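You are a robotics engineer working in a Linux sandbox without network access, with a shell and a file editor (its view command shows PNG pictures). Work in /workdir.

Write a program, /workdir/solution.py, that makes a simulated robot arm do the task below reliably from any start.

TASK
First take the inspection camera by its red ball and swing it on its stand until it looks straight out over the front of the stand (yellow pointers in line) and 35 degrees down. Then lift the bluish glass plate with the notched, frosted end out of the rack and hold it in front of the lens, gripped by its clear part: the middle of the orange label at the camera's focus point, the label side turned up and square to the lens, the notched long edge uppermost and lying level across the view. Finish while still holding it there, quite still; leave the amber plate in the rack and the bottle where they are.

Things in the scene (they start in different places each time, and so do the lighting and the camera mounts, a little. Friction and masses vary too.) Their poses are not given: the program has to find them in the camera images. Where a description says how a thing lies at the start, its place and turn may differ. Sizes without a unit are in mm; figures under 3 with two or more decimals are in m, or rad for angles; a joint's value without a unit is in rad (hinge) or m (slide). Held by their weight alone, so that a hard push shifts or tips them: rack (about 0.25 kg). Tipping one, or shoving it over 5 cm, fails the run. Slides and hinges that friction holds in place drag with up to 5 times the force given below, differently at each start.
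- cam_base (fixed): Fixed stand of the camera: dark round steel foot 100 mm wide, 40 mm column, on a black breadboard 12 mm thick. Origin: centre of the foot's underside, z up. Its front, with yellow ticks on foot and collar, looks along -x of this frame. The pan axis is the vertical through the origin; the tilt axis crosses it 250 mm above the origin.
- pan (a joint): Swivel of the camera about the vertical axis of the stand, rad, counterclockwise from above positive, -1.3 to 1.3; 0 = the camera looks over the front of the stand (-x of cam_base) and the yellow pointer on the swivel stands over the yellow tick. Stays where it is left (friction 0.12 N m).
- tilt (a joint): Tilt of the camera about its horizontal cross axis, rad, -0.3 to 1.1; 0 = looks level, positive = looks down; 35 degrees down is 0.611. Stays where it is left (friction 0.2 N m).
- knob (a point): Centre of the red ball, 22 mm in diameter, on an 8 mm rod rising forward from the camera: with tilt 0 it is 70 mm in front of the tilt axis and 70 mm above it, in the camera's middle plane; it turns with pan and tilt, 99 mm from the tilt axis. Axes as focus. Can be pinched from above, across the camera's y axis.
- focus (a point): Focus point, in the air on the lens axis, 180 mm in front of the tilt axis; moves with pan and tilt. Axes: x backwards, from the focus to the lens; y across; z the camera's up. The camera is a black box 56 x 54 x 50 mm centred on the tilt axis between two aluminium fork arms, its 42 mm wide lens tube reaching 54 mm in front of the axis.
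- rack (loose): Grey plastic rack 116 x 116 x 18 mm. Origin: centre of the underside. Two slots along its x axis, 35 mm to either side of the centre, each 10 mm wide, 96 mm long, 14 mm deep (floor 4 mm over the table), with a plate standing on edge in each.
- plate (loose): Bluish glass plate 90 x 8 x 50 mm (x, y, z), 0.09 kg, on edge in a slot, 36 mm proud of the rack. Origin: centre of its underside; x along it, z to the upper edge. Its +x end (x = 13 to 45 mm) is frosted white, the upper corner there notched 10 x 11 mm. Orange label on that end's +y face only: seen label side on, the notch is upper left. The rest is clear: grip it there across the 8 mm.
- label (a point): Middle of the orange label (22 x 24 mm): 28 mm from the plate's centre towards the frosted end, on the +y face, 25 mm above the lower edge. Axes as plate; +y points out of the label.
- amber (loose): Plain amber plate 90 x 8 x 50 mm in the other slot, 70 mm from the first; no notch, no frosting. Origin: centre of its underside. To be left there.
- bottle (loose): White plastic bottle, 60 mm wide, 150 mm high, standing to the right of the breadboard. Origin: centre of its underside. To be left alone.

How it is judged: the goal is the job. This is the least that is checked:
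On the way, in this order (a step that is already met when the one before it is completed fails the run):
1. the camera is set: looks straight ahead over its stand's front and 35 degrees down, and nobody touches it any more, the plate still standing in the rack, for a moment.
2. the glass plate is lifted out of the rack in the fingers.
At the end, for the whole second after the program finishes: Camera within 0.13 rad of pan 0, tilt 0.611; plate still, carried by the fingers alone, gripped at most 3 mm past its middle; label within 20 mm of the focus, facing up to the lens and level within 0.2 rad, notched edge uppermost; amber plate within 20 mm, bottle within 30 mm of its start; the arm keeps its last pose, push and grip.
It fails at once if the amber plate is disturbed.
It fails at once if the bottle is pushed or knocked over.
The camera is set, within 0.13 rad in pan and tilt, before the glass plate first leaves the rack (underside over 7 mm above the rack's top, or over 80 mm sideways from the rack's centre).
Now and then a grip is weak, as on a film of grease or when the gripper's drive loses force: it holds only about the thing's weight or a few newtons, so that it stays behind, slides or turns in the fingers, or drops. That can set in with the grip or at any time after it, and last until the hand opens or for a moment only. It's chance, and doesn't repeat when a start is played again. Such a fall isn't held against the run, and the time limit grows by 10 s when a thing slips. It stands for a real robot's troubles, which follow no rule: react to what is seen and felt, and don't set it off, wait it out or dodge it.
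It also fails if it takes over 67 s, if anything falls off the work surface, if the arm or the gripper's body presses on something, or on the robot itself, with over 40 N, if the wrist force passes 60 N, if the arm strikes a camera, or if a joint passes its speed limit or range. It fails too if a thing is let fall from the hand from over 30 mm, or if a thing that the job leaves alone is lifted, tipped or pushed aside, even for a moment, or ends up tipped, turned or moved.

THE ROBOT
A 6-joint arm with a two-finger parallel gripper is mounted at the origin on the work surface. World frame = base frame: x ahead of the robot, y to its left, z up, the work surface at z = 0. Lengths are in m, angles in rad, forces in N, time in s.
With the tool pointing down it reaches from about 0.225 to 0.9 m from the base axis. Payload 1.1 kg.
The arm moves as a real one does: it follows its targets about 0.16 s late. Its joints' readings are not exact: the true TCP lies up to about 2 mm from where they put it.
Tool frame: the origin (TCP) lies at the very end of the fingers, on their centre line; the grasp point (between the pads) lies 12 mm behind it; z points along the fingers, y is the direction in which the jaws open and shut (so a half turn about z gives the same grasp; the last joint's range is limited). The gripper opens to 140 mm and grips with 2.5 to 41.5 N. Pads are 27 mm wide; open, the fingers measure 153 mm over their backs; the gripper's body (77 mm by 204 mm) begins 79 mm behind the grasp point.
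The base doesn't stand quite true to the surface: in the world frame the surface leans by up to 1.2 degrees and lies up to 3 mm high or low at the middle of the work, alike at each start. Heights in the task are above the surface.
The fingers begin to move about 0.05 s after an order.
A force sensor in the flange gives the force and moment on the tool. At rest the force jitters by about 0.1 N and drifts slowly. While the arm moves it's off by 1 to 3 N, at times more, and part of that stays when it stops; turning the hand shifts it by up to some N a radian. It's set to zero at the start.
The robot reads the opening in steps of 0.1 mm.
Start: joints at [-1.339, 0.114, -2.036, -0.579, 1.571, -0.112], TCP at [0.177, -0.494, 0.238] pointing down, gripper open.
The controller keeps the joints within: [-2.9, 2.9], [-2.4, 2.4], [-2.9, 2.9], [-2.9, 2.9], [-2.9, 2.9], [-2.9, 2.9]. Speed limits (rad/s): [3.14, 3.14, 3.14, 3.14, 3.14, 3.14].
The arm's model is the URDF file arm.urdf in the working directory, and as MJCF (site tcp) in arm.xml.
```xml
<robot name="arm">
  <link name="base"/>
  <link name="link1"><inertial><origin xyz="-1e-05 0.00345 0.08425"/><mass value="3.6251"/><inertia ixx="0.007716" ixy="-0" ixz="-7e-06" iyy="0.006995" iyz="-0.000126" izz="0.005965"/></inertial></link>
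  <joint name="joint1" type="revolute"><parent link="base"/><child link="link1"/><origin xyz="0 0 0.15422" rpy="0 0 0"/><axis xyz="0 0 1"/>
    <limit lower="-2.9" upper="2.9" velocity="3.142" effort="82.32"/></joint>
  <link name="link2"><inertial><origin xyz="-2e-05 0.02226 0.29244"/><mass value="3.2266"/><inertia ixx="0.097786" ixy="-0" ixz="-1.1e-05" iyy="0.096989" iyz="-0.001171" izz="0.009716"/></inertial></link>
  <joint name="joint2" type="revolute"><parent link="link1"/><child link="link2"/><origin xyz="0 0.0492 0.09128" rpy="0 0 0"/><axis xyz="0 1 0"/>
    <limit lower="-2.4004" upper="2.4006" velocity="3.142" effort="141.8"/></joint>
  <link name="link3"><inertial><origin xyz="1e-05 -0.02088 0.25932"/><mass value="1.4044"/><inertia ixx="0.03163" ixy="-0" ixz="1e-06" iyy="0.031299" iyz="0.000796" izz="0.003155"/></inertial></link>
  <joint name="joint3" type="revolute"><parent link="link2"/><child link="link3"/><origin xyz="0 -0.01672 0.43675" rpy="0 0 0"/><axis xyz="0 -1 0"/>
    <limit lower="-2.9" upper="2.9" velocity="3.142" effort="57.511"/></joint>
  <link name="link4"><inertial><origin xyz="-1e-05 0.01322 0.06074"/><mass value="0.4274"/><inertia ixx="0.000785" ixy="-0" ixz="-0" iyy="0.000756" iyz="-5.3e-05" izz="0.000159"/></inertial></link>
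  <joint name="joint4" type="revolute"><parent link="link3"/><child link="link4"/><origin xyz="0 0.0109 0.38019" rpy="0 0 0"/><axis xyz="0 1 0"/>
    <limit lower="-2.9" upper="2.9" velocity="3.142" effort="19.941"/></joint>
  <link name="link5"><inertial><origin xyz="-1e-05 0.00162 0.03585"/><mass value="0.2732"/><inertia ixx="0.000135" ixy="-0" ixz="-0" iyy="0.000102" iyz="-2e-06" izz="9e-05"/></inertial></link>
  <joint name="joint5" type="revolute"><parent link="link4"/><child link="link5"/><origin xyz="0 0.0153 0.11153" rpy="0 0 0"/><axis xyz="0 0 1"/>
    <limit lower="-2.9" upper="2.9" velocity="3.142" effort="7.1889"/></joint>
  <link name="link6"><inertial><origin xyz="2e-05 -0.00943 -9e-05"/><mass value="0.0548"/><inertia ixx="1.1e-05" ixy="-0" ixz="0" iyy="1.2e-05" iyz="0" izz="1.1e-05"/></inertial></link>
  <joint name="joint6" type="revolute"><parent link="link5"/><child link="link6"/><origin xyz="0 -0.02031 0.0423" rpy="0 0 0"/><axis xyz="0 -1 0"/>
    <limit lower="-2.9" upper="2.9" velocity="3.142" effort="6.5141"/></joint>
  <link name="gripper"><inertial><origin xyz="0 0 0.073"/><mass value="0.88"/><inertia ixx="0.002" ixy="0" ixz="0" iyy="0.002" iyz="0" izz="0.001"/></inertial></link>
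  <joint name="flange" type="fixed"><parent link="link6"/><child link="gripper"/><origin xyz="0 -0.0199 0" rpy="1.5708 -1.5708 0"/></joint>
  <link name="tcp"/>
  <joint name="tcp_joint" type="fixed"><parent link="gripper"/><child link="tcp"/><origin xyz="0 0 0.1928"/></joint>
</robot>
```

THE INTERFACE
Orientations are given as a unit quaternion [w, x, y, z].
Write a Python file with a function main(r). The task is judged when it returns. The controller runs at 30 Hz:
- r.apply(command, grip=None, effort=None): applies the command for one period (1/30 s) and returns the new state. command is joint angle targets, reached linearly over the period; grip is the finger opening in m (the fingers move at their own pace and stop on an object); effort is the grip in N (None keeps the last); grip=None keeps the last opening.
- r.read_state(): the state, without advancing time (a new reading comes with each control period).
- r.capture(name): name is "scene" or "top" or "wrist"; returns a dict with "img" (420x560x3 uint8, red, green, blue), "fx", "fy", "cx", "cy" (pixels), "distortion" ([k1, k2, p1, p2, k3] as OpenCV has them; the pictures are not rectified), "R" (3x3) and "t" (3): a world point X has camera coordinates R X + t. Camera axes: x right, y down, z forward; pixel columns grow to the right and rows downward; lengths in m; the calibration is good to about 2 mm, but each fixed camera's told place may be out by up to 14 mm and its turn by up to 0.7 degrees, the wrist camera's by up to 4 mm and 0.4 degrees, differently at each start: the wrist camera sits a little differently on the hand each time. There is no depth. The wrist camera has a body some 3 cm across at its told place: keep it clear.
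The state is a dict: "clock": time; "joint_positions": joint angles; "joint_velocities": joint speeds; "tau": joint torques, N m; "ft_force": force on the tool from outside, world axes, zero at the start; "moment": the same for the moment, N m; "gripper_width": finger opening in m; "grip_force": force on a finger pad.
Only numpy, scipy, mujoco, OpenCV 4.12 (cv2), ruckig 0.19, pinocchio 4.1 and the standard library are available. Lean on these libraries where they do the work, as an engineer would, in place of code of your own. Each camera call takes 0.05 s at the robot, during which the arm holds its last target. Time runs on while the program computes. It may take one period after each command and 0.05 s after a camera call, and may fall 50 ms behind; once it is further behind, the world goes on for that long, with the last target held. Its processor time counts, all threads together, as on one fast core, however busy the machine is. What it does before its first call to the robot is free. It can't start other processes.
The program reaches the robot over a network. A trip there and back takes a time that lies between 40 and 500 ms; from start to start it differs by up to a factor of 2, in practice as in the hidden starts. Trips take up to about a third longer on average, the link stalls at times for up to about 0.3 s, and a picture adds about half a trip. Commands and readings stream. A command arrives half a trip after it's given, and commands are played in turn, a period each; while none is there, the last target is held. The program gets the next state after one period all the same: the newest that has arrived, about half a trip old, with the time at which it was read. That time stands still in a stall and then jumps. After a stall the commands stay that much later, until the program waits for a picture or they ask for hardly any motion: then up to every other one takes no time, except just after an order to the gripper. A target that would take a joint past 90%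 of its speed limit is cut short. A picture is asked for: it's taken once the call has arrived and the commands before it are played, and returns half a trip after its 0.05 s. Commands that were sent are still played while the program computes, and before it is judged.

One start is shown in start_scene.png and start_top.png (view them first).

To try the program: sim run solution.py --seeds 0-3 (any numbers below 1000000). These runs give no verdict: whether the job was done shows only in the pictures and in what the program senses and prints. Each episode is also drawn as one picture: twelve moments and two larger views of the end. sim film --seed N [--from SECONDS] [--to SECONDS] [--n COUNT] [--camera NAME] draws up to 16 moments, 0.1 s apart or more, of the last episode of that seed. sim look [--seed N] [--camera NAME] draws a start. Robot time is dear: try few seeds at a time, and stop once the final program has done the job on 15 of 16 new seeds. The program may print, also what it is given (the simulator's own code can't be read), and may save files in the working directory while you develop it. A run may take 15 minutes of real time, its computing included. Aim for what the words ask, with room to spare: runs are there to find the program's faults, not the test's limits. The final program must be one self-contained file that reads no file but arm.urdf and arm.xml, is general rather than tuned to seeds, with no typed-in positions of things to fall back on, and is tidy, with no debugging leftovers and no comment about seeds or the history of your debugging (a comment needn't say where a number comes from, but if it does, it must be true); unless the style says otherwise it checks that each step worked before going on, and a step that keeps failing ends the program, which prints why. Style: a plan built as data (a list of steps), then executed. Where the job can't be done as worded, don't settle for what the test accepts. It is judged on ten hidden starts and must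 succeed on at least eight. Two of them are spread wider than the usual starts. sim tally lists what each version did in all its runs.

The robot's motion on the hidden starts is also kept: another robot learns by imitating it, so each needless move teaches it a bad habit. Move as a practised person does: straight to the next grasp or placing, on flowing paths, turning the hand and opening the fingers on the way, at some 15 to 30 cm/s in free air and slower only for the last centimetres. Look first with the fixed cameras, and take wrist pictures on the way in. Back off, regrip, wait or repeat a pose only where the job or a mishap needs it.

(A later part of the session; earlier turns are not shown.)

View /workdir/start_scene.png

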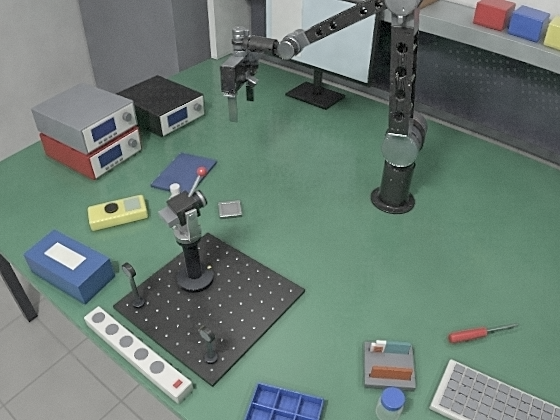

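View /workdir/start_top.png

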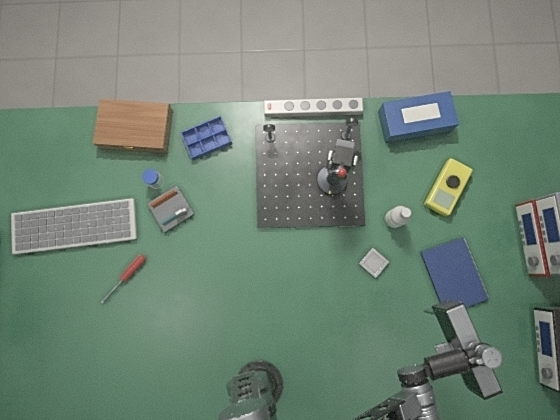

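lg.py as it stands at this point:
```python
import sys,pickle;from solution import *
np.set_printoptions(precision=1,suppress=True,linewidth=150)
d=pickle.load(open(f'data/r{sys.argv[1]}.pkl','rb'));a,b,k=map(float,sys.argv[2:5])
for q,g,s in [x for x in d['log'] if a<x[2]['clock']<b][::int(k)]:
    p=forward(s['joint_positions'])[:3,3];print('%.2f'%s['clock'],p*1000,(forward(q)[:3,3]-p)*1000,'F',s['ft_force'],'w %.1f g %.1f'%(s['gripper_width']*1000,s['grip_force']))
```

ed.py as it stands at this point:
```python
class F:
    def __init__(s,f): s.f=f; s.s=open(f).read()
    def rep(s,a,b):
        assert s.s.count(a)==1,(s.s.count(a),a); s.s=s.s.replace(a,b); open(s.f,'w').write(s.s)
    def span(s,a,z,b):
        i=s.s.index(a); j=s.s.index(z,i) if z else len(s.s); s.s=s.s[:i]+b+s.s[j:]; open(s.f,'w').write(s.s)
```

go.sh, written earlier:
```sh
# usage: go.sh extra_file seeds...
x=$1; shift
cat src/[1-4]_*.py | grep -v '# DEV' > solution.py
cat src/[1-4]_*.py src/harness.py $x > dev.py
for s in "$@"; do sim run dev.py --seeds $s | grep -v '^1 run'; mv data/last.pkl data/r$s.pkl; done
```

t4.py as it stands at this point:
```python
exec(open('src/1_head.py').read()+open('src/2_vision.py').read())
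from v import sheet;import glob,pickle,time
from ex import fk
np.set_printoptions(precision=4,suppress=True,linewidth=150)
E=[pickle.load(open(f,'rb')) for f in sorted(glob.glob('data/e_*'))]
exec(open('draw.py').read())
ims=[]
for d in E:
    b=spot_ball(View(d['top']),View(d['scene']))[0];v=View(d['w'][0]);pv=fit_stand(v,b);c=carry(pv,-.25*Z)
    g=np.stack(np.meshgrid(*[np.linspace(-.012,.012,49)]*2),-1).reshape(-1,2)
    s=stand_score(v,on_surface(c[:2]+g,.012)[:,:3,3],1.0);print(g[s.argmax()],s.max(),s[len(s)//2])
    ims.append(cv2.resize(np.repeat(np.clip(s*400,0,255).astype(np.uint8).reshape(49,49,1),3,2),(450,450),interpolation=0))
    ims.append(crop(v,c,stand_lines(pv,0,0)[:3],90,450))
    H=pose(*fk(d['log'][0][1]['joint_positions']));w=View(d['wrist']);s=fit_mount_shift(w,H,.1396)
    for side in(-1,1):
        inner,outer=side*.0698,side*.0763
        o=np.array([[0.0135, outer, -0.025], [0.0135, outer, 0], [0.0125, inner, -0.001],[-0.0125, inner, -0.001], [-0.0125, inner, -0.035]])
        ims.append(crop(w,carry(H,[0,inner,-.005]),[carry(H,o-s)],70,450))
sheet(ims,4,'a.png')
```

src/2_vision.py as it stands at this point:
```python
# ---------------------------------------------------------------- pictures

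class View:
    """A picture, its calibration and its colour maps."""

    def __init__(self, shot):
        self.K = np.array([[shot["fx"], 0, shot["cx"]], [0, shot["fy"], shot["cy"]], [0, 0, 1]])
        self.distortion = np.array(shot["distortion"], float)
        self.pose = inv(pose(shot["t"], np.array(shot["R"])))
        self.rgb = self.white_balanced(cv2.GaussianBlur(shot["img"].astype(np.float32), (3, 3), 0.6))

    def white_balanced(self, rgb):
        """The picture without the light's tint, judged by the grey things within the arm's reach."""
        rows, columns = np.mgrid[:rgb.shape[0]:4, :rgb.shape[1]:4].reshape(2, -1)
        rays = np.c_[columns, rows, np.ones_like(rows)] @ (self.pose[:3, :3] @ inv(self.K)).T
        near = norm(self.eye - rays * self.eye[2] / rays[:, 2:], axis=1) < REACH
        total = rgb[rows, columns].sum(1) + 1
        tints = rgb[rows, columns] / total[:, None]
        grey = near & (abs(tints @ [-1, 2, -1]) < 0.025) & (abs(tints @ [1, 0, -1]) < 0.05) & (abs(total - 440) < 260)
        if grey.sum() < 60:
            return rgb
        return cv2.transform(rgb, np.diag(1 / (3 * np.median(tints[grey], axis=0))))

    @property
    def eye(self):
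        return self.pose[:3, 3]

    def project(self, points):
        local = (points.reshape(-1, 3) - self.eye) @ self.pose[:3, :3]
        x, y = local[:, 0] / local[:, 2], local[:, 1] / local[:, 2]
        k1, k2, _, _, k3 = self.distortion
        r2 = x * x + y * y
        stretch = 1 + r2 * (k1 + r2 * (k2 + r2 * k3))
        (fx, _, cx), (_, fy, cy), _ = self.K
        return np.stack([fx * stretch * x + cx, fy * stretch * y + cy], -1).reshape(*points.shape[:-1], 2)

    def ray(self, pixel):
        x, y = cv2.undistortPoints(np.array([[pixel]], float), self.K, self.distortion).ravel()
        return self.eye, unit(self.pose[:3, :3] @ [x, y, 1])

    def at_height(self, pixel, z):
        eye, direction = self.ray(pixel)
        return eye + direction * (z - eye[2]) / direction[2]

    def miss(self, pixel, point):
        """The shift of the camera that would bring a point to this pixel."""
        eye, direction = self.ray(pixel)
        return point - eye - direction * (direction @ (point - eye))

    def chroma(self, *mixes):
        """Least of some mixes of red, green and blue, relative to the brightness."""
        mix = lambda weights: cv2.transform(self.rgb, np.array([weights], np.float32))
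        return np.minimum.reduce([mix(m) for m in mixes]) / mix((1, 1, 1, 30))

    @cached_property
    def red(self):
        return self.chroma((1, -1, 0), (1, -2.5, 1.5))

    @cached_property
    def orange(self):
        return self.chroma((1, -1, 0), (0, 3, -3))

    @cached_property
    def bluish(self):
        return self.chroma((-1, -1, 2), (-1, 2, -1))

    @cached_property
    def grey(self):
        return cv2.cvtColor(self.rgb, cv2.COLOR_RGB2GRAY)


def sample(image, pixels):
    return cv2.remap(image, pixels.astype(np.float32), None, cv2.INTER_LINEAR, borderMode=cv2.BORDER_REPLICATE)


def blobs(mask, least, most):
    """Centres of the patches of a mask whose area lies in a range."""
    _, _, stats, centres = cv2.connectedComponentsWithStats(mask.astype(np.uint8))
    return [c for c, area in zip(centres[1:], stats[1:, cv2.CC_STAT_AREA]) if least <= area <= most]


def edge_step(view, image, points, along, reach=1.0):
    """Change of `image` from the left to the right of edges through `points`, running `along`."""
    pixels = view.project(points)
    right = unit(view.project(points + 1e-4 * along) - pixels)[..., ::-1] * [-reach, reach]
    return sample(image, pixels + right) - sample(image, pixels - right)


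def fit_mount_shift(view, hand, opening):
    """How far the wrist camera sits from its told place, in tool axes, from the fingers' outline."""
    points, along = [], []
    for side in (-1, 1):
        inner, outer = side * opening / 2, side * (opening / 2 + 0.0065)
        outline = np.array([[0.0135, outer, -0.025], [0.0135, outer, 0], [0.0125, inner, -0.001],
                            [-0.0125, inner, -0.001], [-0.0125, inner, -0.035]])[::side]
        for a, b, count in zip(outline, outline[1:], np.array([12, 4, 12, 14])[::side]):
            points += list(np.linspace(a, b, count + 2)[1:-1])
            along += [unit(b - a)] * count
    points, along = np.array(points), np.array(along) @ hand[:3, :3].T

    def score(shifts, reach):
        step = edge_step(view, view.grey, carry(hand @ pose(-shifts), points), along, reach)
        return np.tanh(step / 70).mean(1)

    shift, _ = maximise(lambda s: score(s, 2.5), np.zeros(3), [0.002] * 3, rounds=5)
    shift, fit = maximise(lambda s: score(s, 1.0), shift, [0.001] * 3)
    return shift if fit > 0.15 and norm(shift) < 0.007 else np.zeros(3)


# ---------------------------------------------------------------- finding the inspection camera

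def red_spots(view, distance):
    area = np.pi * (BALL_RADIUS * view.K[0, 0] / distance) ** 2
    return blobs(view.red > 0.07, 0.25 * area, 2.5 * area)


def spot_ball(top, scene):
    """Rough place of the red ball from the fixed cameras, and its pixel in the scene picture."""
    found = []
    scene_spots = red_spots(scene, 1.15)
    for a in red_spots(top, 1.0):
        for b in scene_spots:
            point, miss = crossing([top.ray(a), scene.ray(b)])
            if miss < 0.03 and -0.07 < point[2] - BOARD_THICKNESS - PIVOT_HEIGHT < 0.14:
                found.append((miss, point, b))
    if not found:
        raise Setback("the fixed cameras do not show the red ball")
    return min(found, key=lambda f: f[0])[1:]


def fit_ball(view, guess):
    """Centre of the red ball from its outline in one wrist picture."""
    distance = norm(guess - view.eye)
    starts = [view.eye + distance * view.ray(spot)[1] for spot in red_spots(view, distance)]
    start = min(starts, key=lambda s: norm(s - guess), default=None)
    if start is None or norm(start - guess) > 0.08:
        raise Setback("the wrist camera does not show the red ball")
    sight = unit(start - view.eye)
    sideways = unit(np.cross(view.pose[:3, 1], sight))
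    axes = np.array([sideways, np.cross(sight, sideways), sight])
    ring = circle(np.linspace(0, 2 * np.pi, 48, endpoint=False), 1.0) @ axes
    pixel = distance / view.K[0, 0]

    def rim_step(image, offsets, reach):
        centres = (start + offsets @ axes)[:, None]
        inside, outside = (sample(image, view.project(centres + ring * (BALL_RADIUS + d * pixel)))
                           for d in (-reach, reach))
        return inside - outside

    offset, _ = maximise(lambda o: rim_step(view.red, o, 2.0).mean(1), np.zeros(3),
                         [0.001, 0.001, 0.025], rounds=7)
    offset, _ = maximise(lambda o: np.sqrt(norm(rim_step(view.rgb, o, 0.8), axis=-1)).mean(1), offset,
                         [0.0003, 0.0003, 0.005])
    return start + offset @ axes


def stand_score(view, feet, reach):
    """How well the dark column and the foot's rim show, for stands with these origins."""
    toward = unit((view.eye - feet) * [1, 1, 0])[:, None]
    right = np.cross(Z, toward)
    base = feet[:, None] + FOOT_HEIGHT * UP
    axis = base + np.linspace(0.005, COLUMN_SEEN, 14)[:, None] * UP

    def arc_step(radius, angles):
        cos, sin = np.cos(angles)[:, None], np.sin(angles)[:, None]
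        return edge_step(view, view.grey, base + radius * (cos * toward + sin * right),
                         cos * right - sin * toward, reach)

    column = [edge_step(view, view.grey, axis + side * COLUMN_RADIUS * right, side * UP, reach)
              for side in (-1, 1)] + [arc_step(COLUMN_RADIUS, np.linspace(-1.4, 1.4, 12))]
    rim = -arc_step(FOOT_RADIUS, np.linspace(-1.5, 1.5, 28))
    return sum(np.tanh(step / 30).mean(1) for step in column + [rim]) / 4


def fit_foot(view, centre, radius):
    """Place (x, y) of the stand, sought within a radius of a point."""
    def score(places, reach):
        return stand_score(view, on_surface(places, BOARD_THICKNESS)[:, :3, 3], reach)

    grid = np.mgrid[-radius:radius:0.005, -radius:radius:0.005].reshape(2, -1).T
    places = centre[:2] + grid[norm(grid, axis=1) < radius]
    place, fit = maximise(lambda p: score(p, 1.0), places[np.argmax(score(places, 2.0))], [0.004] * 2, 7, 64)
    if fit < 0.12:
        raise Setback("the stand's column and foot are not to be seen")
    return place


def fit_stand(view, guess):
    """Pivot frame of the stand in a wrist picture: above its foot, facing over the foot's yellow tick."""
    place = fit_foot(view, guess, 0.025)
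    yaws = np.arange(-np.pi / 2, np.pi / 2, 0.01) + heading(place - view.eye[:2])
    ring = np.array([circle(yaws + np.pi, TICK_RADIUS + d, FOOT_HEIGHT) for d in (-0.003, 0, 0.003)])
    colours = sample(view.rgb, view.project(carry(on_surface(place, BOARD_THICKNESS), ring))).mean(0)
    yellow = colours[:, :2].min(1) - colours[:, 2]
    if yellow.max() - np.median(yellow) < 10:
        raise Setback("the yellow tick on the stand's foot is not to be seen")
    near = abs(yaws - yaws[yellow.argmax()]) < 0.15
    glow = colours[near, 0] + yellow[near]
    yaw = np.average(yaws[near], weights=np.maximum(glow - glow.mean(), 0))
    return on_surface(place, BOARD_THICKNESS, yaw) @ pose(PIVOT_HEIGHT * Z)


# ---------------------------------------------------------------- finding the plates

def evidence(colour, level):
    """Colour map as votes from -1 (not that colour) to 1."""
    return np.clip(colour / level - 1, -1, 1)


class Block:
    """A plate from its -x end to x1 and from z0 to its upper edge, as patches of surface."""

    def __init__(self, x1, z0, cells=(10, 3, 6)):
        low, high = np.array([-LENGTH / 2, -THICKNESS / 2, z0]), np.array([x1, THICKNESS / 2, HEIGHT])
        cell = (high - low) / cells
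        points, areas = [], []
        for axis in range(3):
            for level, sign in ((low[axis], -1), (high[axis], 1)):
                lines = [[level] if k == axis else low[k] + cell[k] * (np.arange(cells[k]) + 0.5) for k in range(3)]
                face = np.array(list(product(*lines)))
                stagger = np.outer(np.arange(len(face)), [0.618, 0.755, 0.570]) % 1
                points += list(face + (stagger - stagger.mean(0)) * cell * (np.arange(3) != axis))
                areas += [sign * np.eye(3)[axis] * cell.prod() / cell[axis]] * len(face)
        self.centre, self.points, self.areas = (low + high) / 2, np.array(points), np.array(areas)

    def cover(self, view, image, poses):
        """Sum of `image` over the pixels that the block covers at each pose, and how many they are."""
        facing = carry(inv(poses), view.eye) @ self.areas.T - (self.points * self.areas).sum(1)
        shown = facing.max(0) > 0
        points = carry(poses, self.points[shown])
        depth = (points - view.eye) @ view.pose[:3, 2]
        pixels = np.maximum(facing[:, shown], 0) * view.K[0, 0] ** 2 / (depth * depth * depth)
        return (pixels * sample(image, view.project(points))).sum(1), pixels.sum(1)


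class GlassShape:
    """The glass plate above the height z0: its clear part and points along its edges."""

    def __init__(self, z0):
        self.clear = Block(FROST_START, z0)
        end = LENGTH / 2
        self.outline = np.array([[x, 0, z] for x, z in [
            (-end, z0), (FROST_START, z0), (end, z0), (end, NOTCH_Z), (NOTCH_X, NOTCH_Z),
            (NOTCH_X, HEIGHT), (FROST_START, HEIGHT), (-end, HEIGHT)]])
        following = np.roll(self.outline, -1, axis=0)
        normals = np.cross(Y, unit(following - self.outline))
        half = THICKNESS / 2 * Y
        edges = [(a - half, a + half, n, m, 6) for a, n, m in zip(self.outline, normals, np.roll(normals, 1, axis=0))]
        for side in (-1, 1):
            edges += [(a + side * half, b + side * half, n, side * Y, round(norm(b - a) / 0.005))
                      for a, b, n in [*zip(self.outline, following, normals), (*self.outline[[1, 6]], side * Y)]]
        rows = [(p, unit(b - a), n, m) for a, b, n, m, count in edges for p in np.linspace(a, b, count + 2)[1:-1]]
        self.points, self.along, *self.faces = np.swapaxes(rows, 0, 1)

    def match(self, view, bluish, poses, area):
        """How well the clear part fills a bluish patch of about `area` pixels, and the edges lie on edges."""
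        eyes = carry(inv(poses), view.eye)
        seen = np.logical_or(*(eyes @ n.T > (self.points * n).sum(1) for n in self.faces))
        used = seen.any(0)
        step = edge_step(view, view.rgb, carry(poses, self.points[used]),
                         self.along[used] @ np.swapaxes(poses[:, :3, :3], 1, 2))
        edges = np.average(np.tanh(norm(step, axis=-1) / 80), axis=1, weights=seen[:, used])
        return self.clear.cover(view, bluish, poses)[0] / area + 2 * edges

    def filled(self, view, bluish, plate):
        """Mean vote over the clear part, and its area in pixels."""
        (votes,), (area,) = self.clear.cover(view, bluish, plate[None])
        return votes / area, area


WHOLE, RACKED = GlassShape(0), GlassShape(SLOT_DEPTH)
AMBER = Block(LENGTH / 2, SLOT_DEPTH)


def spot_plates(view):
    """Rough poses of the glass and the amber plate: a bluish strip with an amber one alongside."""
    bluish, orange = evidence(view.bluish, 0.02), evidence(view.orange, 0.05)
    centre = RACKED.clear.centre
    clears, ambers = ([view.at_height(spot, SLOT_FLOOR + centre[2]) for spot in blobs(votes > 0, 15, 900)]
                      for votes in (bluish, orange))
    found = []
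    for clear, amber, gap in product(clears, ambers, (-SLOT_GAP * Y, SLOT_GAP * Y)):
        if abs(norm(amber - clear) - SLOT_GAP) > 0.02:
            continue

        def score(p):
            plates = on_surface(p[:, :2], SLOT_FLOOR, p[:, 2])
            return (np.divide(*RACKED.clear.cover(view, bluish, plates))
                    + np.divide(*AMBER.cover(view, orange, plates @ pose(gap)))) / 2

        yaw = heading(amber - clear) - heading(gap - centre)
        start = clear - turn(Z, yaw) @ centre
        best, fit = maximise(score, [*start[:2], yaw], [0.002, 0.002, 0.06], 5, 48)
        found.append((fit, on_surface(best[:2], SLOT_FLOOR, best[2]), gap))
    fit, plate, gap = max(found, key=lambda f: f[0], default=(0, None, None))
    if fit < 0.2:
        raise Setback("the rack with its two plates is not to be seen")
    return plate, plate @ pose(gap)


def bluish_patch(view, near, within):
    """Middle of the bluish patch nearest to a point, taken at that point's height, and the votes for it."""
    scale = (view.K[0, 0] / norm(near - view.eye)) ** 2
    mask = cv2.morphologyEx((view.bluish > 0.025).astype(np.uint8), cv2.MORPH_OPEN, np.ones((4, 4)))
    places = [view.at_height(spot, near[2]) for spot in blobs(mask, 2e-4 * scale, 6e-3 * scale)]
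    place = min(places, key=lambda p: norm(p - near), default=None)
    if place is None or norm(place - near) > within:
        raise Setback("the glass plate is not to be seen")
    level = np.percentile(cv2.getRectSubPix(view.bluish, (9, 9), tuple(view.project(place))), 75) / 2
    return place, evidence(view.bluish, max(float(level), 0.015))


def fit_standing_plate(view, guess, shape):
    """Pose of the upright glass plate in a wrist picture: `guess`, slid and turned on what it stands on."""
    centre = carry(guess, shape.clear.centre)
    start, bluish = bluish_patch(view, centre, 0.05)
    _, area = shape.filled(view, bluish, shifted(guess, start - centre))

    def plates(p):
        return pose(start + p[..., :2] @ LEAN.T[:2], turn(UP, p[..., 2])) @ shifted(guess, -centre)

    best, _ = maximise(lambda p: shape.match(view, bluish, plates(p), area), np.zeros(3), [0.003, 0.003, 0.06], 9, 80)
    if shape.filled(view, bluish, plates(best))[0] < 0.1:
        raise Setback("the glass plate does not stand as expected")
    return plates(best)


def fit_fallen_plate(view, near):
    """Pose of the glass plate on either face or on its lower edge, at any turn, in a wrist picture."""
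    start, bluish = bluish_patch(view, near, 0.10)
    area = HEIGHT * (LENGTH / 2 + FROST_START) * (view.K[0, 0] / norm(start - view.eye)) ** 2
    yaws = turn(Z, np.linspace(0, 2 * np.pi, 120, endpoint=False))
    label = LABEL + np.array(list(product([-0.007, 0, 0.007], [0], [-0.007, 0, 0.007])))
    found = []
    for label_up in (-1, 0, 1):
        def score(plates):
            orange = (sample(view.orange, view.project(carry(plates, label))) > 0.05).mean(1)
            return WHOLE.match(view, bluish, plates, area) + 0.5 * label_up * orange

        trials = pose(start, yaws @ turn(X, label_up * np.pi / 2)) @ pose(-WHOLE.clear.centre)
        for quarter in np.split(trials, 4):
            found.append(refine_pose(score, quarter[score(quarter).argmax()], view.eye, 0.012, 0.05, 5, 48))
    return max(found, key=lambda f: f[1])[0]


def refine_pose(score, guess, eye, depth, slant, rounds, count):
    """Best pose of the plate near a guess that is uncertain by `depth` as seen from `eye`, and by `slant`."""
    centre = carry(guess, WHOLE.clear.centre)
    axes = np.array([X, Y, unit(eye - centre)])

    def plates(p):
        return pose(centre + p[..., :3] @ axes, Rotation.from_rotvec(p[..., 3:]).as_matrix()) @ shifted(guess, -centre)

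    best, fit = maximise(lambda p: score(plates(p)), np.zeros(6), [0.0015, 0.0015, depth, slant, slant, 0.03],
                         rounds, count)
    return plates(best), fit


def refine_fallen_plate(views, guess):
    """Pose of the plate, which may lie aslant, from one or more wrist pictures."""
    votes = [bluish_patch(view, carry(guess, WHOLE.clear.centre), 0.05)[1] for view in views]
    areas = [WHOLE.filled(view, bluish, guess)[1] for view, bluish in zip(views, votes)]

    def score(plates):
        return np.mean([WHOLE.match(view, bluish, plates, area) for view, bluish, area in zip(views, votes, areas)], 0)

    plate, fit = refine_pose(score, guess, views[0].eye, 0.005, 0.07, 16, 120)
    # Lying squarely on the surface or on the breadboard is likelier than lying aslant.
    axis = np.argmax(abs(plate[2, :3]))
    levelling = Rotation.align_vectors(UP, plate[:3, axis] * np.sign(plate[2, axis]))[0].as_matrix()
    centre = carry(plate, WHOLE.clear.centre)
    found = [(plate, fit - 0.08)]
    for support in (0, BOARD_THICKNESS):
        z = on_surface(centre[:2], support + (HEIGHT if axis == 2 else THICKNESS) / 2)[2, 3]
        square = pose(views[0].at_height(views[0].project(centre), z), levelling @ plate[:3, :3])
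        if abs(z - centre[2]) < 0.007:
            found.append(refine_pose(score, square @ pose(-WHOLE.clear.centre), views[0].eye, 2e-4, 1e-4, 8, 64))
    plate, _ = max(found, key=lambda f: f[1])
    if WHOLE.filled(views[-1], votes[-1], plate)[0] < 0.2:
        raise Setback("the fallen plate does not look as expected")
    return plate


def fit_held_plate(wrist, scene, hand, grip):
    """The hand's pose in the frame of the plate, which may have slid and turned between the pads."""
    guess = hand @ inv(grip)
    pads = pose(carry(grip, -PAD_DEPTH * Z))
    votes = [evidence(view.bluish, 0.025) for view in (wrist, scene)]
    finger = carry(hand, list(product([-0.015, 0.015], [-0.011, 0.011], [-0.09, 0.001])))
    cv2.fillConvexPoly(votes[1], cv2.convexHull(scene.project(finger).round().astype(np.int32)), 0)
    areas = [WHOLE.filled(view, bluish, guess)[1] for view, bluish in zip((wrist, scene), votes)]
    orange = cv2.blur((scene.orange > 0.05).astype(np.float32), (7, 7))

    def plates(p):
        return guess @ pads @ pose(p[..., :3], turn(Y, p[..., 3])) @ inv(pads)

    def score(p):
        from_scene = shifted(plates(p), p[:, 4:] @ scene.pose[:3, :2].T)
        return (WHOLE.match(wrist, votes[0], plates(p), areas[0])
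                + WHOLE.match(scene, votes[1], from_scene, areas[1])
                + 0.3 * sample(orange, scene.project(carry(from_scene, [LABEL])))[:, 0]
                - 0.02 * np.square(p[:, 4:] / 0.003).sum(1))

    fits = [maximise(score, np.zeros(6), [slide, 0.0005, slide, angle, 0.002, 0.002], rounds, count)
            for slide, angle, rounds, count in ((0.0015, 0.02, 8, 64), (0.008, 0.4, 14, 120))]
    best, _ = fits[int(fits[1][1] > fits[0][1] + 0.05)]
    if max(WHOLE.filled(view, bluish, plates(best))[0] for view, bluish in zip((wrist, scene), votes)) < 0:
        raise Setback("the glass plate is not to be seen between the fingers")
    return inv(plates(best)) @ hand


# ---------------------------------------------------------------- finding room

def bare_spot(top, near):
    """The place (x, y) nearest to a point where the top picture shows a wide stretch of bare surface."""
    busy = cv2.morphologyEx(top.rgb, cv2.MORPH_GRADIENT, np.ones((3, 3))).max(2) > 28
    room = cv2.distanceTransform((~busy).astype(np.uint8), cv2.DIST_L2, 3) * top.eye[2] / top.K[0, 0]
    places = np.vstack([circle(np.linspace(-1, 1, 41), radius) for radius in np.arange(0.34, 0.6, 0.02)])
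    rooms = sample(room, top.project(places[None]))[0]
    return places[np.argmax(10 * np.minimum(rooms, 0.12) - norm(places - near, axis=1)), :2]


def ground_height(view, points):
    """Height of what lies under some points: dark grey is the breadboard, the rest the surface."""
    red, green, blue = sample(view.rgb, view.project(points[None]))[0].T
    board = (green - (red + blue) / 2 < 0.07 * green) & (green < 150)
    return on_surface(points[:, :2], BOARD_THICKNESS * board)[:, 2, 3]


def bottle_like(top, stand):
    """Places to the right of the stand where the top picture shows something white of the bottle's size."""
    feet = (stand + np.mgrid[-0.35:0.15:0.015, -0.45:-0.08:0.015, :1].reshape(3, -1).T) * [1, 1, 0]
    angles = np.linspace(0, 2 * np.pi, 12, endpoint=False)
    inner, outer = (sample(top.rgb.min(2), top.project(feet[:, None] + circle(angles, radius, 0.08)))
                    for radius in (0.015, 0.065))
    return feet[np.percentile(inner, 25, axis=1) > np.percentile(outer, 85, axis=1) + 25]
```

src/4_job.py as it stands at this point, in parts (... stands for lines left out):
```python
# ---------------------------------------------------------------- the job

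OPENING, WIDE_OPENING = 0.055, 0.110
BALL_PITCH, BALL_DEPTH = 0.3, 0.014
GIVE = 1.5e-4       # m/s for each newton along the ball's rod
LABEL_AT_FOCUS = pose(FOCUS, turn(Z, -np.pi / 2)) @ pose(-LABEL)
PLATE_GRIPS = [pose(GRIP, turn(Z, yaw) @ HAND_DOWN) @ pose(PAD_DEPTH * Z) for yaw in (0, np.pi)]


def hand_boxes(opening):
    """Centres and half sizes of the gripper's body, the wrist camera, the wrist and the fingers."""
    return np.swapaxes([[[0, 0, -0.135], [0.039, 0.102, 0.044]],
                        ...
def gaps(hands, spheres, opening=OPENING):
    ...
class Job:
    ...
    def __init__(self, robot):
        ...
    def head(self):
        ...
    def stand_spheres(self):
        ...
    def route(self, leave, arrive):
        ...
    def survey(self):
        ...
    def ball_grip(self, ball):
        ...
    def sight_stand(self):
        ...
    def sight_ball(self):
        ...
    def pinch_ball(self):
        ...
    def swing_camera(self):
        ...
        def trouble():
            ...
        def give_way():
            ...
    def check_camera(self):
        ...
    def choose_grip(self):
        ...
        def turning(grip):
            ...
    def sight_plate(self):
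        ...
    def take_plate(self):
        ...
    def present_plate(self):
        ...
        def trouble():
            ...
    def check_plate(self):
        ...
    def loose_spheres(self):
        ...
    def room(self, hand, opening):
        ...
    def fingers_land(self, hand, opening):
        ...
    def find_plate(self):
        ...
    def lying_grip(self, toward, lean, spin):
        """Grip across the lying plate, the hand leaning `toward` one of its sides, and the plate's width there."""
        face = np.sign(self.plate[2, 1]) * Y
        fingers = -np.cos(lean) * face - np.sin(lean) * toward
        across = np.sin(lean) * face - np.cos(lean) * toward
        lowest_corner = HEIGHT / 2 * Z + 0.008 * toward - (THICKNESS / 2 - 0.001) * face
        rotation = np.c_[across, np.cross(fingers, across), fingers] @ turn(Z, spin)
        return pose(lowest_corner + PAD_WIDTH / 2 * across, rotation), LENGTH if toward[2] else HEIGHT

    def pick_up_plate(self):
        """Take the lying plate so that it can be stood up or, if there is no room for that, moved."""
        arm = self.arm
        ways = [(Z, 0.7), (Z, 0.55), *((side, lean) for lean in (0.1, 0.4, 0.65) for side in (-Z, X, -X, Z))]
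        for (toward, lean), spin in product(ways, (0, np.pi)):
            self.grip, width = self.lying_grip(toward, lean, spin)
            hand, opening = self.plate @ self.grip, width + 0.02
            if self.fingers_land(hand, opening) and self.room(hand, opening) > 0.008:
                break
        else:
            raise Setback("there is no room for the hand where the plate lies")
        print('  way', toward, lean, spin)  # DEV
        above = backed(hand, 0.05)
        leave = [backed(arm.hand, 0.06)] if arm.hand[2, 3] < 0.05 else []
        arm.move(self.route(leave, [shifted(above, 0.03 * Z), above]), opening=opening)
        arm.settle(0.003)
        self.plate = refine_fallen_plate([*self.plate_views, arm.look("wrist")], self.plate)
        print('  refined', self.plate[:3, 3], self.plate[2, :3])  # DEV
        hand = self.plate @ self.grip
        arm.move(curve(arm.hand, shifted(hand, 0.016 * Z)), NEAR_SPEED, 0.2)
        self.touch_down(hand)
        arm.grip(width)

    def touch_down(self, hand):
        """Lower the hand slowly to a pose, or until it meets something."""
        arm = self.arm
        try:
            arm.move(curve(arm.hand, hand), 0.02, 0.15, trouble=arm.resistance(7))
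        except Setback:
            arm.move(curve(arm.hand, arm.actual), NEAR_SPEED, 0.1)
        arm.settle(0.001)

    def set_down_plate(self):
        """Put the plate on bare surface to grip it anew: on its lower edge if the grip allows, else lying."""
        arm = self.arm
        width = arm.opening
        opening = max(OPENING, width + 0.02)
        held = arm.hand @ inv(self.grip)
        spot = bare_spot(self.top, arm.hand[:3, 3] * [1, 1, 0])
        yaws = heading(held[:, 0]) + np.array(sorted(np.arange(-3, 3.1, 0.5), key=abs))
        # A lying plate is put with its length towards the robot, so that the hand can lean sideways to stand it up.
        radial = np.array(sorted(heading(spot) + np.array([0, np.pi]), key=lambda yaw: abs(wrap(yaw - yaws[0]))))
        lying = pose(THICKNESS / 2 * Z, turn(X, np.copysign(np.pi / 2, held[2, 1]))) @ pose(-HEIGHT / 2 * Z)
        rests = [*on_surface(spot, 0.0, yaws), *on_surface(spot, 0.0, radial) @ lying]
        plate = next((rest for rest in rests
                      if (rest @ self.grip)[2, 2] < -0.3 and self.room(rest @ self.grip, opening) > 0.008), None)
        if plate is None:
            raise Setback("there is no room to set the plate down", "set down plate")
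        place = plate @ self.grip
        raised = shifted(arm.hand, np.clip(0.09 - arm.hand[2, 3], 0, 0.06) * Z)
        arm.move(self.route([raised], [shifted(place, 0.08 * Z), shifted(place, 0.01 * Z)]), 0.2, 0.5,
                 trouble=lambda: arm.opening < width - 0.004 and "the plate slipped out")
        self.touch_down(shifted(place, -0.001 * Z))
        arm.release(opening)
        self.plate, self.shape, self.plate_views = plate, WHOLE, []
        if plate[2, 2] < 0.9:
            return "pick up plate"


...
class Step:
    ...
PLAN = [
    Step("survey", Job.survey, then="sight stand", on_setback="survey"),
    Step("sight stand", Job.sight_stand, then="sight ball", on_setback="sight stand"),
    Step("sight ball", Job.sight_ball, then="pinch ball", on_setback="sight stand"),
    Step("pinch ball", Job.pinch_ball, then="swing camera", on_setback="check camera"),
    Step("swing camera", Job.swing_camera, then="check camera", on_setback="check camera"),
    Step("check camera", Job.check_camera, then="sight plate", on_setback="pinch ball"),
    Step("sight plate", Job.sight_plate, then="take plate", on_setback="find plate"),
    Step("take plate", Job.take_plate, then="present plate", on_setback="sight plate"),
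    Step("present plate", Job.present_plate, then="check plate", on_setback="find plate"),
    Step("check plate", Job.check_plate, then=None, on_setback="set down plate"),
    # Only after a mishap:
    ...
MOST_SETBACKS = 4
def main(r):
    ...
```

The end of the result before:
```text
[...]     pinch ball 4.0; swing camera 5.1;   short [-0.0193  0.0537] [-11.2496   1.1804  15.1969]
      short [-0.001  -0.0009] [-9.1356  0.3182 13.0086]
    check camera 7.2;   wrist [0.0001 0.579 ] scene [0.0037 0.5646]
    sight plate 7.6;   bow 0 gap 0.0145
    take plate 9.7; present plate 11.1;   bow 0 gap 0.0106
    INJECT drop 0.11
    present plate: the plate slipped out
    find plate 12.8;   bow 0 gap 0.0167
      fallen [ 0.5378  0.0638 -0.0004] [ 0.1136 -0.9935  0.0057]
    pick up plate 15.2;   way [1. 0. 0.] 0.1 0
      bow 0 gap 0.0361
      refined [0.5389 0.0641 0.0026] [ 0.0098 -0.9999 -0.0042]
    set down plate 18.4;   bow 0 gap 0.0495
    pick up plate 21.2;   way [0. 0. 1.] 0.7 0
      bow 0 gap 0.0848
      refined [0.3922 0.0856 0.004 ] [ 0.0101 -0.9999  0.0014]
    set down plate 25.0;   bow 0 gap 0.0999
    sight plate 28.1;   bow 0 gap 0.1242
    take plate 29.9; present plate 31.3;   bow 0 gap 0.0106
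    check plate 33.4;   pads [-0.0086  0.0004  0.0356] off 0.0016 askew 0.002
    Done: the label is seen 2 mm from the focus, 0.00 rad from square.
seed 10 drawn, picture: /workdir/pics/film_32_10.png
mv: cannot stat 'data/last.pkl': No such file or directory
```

```bash
cd /workdir; python lg.py 4 19.6 21 2; python lg.py 4 40.8 41.6 2; sim film --seed 9 --from 21 --to 29 --n 12 --camera wrist
```

View /workdir/pics/film_31_9.png

```text
19.62 [567.7  -6.9  21.2] [-0.2  0.  -5.4] F [1.7 0.1 0.4] w 110.0 g 0.0
19.69 [567.7  -6.9  19.6] [-0.2  0.  -5.2] F [ 1.4 -1.   0.6] w 110.0 g 0.0
19.76 [567.6  -6.9  18.3] [-0.2  0.  -4.7] F [ 1.2 -0.4 -0.1] w 110.0 g 0.0
19.82 [567.6  -6.9  16.9] [-0.1  0.  -3.5] F [ 0.8 -0.5  1. ] w 110.0 g 0.0
19.88 [567.6  -6.9  15.7] [-0.1  0.  -2.3] F [ 1.3 -0.8  1.1] w 110.0 g 0.0
19.96 [567.5  -6.9  14.4] [-0.  0. -1.] F [1.  0.  0.4] w 110.0 g 0.0
20.02 [567.4  -6.9  13.7] [ 0.1  0.  -0.3] F [ 1.6 -0.3  0.1] w 110.0 g 0.0
20.09 [567.4  -6.9  13.5] [ 0.   0.  -0.1] F [ 1.2 -0.7  0.1] w 110.0 g 0.0
20.15 [567.5  -6.9  13.5] [-0.   0.  -0.1] F [ 1.2 -0.6  0.2] w 106.5 g 0.0
20.23 [567.5  -6.9  13.6] [-0.1  0.  -0.1] F [ 1.7 -0.6  0.1] w 93.3 g 0.0
20.29 [567.6  -6.8  13.6] [-0.1 -0.  -0.1] F [ 1.1 -0.3  0.2] w 89.6 g 30.0
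20.34 [567.6  -6.8  13.6] [-0.1 -0.   0.4] F [ 1.1 -0.5  0.4] w 89.6 g 30.0
20.43 [567.6  -6.8  13.6] [-0.2  0.1  2.7] F [ 1.4 -0.5  0.4] w 89.6 g 30.0
20.49 [567.6  -6.8  13.6] [-0.6  0.4  7.7] F [ 1.2 -0.5  0.3] w 90.0 g 4.2
20.55 [567.6  -6.8  13.6] [-1.6  1.3 15.8] F [ 1.4 -1.   0.1] w 90.0 g 2.5
20.62 [567.4  -6.8  14.5] [-3.6  3.2 25.3] F [ 1.5 -0.6 -0.5] w 90.0 g 2.3
20.69 [567.1  -6.8  17.6] [-7.3  6.3 33.3] F [ 1.9 -0.4 -0.5] w 89.9 g 2.3
20.75 [566.5  -6.7  22.7] [-12.6  11.   37.9] F [ 1.4 -1.1 -0.9] w 75.8 g 0.0
20.82 [565.2  -5.9  31.2] [-15.   12.9  34.4] F [ 1.1 -1.5 -0. ] w 46.8 g 0.0
20.88 [563.   -3.8  41.4] [-13.3  11.3  24.8] F [ 1.3 -0.8 -0.1] w 17.9 g 0.0
20.95 [559.4  -0.6  51.8] [-9.7  8.  14.4] F [ 0.6 -0.5  0.2] w 4.5 g 0.0
40.83 [435.  111.8  22.1] [-0.1  0.3 -0.4] F [ 7.5 -1.7  0. ] w 44.7 g 0.0
40.90 [435.1 111.9  22.2] [-0.2  0.3 -0.5] F [ 7.9 -1.7  0.2] w 31.4 g 0.0
40.97 [435.2 112.   22.3] [-0.3  0.1 -0.5] F [ 7.6 -1.5  0.3] w 17.2 g 0.0
41.03 [435.2 112.1  22.2] [-0.3  0.1 -0.5] F [ 6.9 -1.9  1.3] w 7.9 g 30.0
41.10 [435.2 112.1  22.2] [-0.3  0.  -0.2] F [ 7.  -2.3  1.8] w 7.9 g 30.0
41.17 [435.2 112.1  22.2] [-0.3  0.   1.3] F [ 6.6 -2.   2.4] w 7.9 g 30.0
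41.23 [435.2 112.1  22.2] [-0.1  0.   5.5] F [ 7.6 -2.   0.4] w 8.0 g 6.3
41.30 [435.2 112.1  22.1] [0.1 0.1 8.3] F [ 7.4 -1.7  0.3] w 8.0 g 4.4
41.37 [434.7 112.1  22.3] [0.6 0.1 8.3] F [ 8.1 -2.  -0.5] w 8.0 g 4.3
41.42 [434.  112.   23.7] [1.1 0.1 4.1] F [ 7.3 -2.3 -1. ] w 8.0 g 4.3
41.50 [434.1 112.1  27.1] [ 0.9  0.1 -3.7] F [ 7.8 -1.5 -0.8] w 8.0 g 4.3
41.56 [434.5 112.2  29.1] [ 0.4 -0.  -7.2] F [ 7.6 -1.4  0. ] w 8.0 g 4.3
picture: /workdir/pics/part_0_9.png
```

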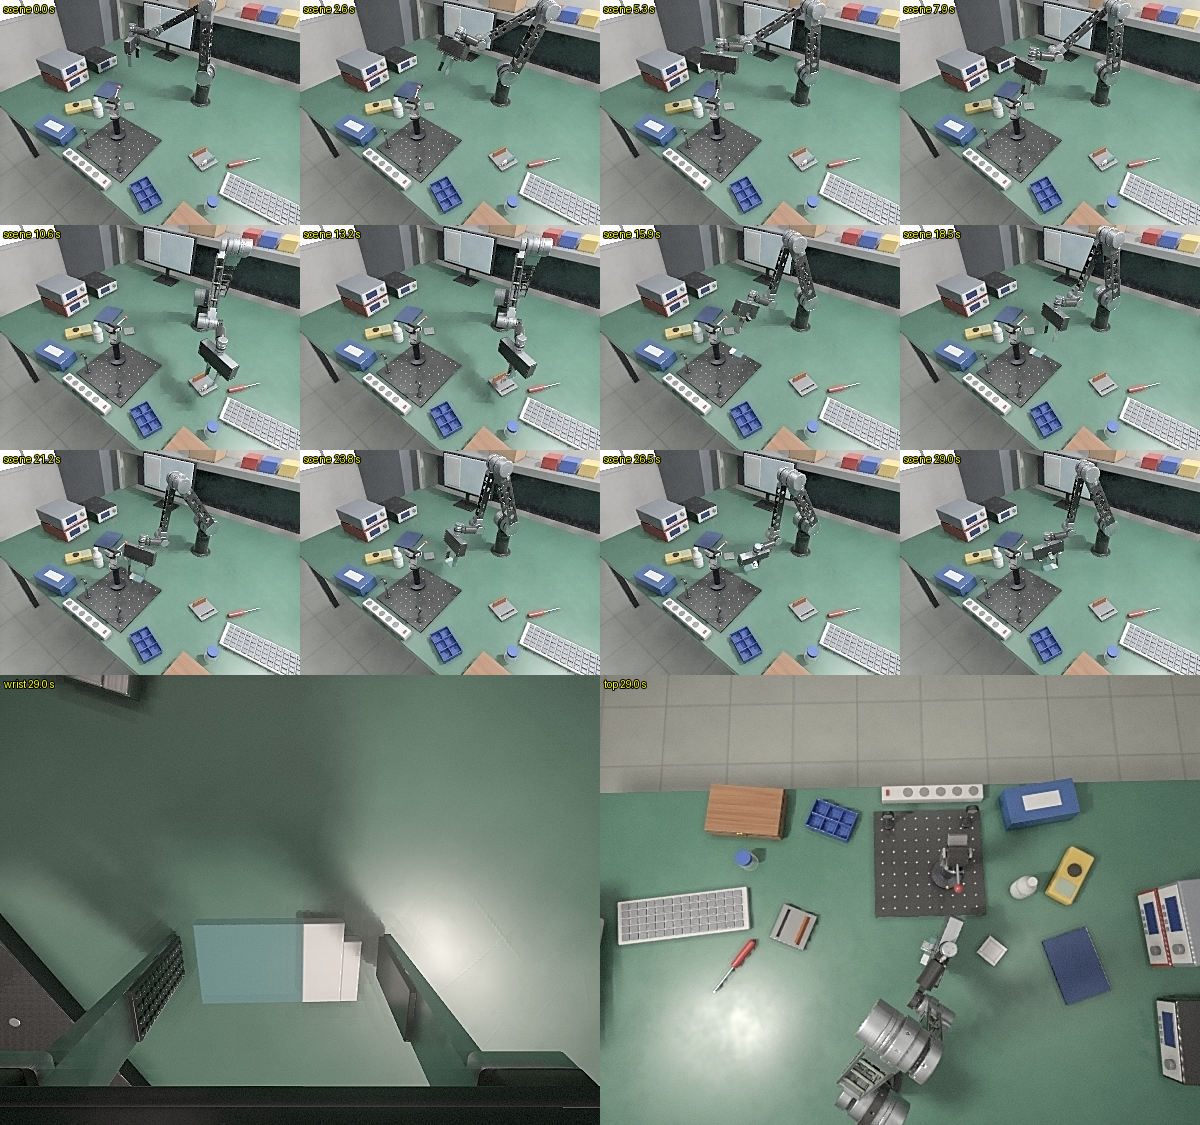

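```bash
cd /workdir; python - <<'E'
from ed import F
f=F('src/2_vision.py')
f.rep('def refine_fallen_plate(views, guess):','def refine_fallen_plate(views, guess, may_slant=True):')
f.rep('Pose of the plate, which may lie aslant, from','Pose of the plate, from')
f.rep('found = [(plate, fit - 0.08)]','found = [(plate, fit - 0.08)] if may_slant else []')
f.rep('for support in (0, BOARD_THICKNESS):','for support in (0, BOARD_THICKNESS) if may_slant else (0,):')
f.rep('if abs(z - centre[2]) < 0.007:','if abs(z - centre[2]) < 0.007 or not may_slant:')
f.span('def bare_spot','    busy','''def bare_spot(top, near, stand):
    """The place (x, y) nearest to a point that has bare surface all round and is well away from the stand."""
''')
f.rep('    rooms = sample','    places = places[norm(places[:, :2] - stand[:2], axis=1) > 0.3]\n    rooms = sample')
f.rep('np.minimum(rooms, 0.12)','np.minimum(rooms, 0.14)')
f=F('src/4_job.py')
f.rep('arm.hand[:3, 3] * [1, 1, 0])\n        yaws','arm.hand[:3, 3] * [1, 1, 0], self.pivot[:3, 3])\n        yaws')
f.rep('''        rests = [*on_surface(spot, 0.0, yaws), *on_surface(spot, 0.0, radial) @ lying]
''','''        next_grip, _ = self.lying_grip(Z, STANDING_LEANS[0], 0)
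        rests = [*on_surface(spot, 0.0, yaws), *sorted(
            on_surface(spot, 0.0, radial) @ lying, key=lambda rest: self.room(rest @ next_grip, WIDE_OPENING) < 0.01)]
''')
f.rep('''[(Z, 0.7), (Z, 0.55), *((side, lean) for lean in (0.1, 0.4, 0.65) for side in (-Z, X, -X, Z))]
        for (toward, lean), spin''','''[*product(STANDING_LEANS, [Z]), *product(MOVING_LEANS, [-Z, X, -X, Z])]
        for (lean, toward), spin''')
f.rep('LABEL_AT_FOCUS = ','STANDING_LEANS, MOVING_LEANS = (0.7, 0.55), (0.1, 0.4, 0.65)     # of the hand over a lying plate\nLABEL_AT_FOCUS = ')
f.rep('(THICKNESS / 2 - 0.001) * face','(THICKNESS / 2 - TIP_GAP) * face')
f.rep('GIVE = ','TIP_GAP = 0.002     # between the fingertips and what a fallen plate lies on\nGIVE = ')
f.rep('arm.look("wrist")], self.plate)','arm.look("wrist")], self.plate, bool(self.plate_views))')
f.rep('''        arm.move(curve(arm.hand, shifted(hand, 0.016 * Z)), NEAR_SPEED, 0.2)
''','''        tips = carry(hand, np.array(list(product([-1, 1], [-1, 1], [0]))) * [PAD_WIDTH / 2, opening / 2 + 0.007, 0])
        hand = shifted(hand, max((on_surface(tips[:, :2], TIP_GAP)[:, 2, 3] - tips[:, 2]).max(), 0) * Z)
        arm.move(curve(arm.hand, shifted(hand, 0.011 * Z)), NEAR_SPEED, 0.3)
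''')
f.rep('0.02, 0.15, trouble=arm.resistance(7)','0.01, 0.1, trouble=arm.resistance(5)')
f.rep('self.touch_down(shifted(place, -0.001 * Z))','self.touch_down(place)')
f.rep('shifted(place, 0.01 * Z)','shifted(place, 0.008 * Z)')
f.rep('''        raised = shifted(arm.hand, np.clip(0.09 - arm.hand[2, 3], 0, 0.06) * Z)
''','''        raised = backed(arm.hand, np.clip(0.09 - arm.hand[2, 3], 0, 0.07))
''')
E
cat > h_slip.py <<'E'
AFTER=False
# ball: grease-like grip (weak, but the force reading hides it); plate: brief slip on the way, and on odd seeds a weak grip after it
def HOOK(s,q,grip,effort):
    j=JOBS[0]
    if grip==0 and not hasattr(s,'ball'): s.ball=True; print('INJECT greasy ball'); return grip,2.5
    if grip: s.ball=False if hasattr(s,'ball') else s.__dict__.pop('ball',None)
    if getattr(s,'ball',0) is None: del s.ball
    if j.grip is not None and not hasattr(s,'t') and .006<j.arm.opening<.01:
        if norm(forward(q)[:3,3]-(j.head@LABEL_AT_FOCUS@j.grip)[:3,3])<.03: s.t=0; print('INJECT slip')
    if hasattr(s,'t'):
        s.t+=1
        if s.t==1: return .0088,effort
        if s.t==NS: return 0.,EFF
    return grip,effort
Arm.weak=property(lambda a: not getattr(a.robot,'ball',False) and a.state['grip_force']<15)
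E
(cat h_slip.py; echo 'NS,EFF=4,30') > h1.py; (cat h_slip.py; echo 'NS,EFF=5,4') > h2.py
bash go.sh h_drop.py 9;  bash go.sh h1.py 12; bash go.sh h2.py 13
```

```text
seed 9: ran (42.5 s, 0.5 s of it while the program computed)
  peaks (forces smoothed over 0.04 s; joint_speed as a share of its limit): {'wrist_N': 15.61, 'joint_speed': 0.54}
  printed:
    survey 0.0; sight stand 0.7;   foot guess err [0.0099 0.0023] [0.5085]
    sight ball 2.7;   miss 0.0003 excess 0.0026 angles [0.3764 0.2679] yaw -0.04
    pinch ball 4.0; swing camera 5.2;   short [-0.0456  0.0365] [-4.6553 -6.2885  8.2118]
      short [0.0016 0.0002] [-4.6547 -5.8781  7.6354]
    check camera 7.3;   wrist [-0.0024  0.6438] scene [0.0055 0.6187]
    sight plate 7.9;   bow 0 gap 0.0122
    take plate 10.8; present plate 12.4;   bow 0 gap 0.0106
    INJECT drop 0.0
    check plate 15.6; check plate: the plate slipped out
    find plate 16.2;   bow 0 gap 0.0095
      fallen [ 0.501  -0.1893  0.0163] [ 0.0017 -0.9999 -0.0103]
    pick up plate 18.9;   way [-0. -0. -1.] 0.4 3.141592653589793
      bow 0.1 gap 0.0324
      refined [ 0.501  -0.1885  0.0167] [ 0.0014 -1.     -0.0099]
    set down plate 24.1;   bow 0 gap 0.0548
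    pick up plate 27.4;   way [0. 0. 1.] 0.7 0
      bow 0 gap 0.0995
      refined [ 0.348  -0.1548  0.0058] [-0.0083 -0.9999 -0.0067]
    set down plate 31.5;   bow 0 gap 0.1347
    sight plate 34.9;   bow 0 gap 0.1089
    take plate 36.9; present plate 38.5;   bow 0 gap 0.0106
    check plate 40.4;   pads [-0.0077 -0.0001  0.0345] off 0.0005 askew 0.002
    Done: the label is seen 0 mm from the focus, 0.00 rad from square.
seed 9 drawn, picture: /workdir/pics/film_33_9.png
seed 12: ran (20.84 s, 0.3 s of it while the program computed)
  peaks (forces smoothed over 0.04 s; joint_speed as a share of its limit): {'wrist_N': 15.42, 'joint_speed': 0.6}
  printed:
    survey 0.0; sight stand 0.6;   foot guess err [-0.0048  0.0043] [0.5804]
    sight ball 3.2;   miss 0.0005 excess -0.0013 angles [-0.2741 -0.0523] yaw -0.31
    pinch ball 4.5; INJECT greasy ball
    swing camera 5.5;   short [0.0123 0.    ] [-5.7554  1.4557  5.3508]
    check camera 7.1;   wrist [-0.2899  0.3421] scene [-0.2907  0.3458]
    check camera: the camera stands at pan -0.29, tilt 0.34
    pinch ball 7.5; swing camera 9.2;   short [0.0467 0.0114] [-10.7989   2.9862   8.4   ]
      short [-0.0009 -0.0016] [-10.8053   2.8122   8.4212]
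    check camera 11.1;   wrist [-0.0017  0.6178] scene [0.0058 0.5346]
    sight plate 11.6;   bow 0 gap 0.012
    take plate 13.7; present plate 15.1;   bow 0 gap 0.0106
    INJECT slip
    check plate 17.6;   pads [-0.0119 -0.0002  0.0408] off 0.0107 askew 0.096
      bow 0 gap 0.0107
    check plate: the plate had shifted in the fingers
    check plate 18.9;   pads [-0.0114 -0.0001  0.04  ] off 0.0008 askew 0.025
    Done: the label is seen 1 mm from the focus, 0.02 rad from square.
seed 12 drawn, picture: /workdir/pics/film_34_12.png
seed 13: ran (25.7 s, 0.31 s of it while the program computed)
  peaks (forces smoothed over 0.04 s; joint_speed as a share of its limit): {'wrist_N': 20.56, 'joint_speed': 0.61}
  printed:
    survey 0.0; sight stand 0.5;   foot guess err [0.0001 0.0006] [0.6442]
    sight ball 3.0;   miss 0.0005 excess 0.0035 angles [-0.7199  0.2839] yaw -0.34
    pinch ball 4.3; INJECT greasy ball
    swing camera 5.4;   short [0.0035 0.016 ] [ 4.732  -3.9967  3.5806]
    check camera 7.0;   wrist [-0.0016  0.4798] scene [0.0104 0.4163]
    check camera: the camera stands at pan 0.00, tilt 0.45
    pinch ball 7.5; swing camera 8.2;   short [-0.0036  0.0224] [-12.5344   4.0791   9.3841]
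    check camera 9.0;   wrist [0.0044 0.6202] scene [0.0138 0.5749]
    sight plate 9.5;   bow 0 gap 0.0161
    take plate 11.6; present plate 13.0;   bow 0 gap 0.0106
    INJECT slip
    check plate 15.3;   pads [-0.0119 -0.0002  0.0438] off 0.0207 askew 0.291
    check plate: the grip is no longer sound
    set down plate 16.1;   bow 0 gap 0.0106
    sight plate 19.2; take plate 20.0; present plate 21.4;   bow 0 gap 0.0106
    check plate 23.6;   pads [-0.0079 -0.0003  0.0335] off 0.0007 askew 0.004
    Done: the label is seen 1 mm from the focus, 0.00 rad from square.
seed 13 drawn, picture: /workdir/pics/film_35_13.png
```

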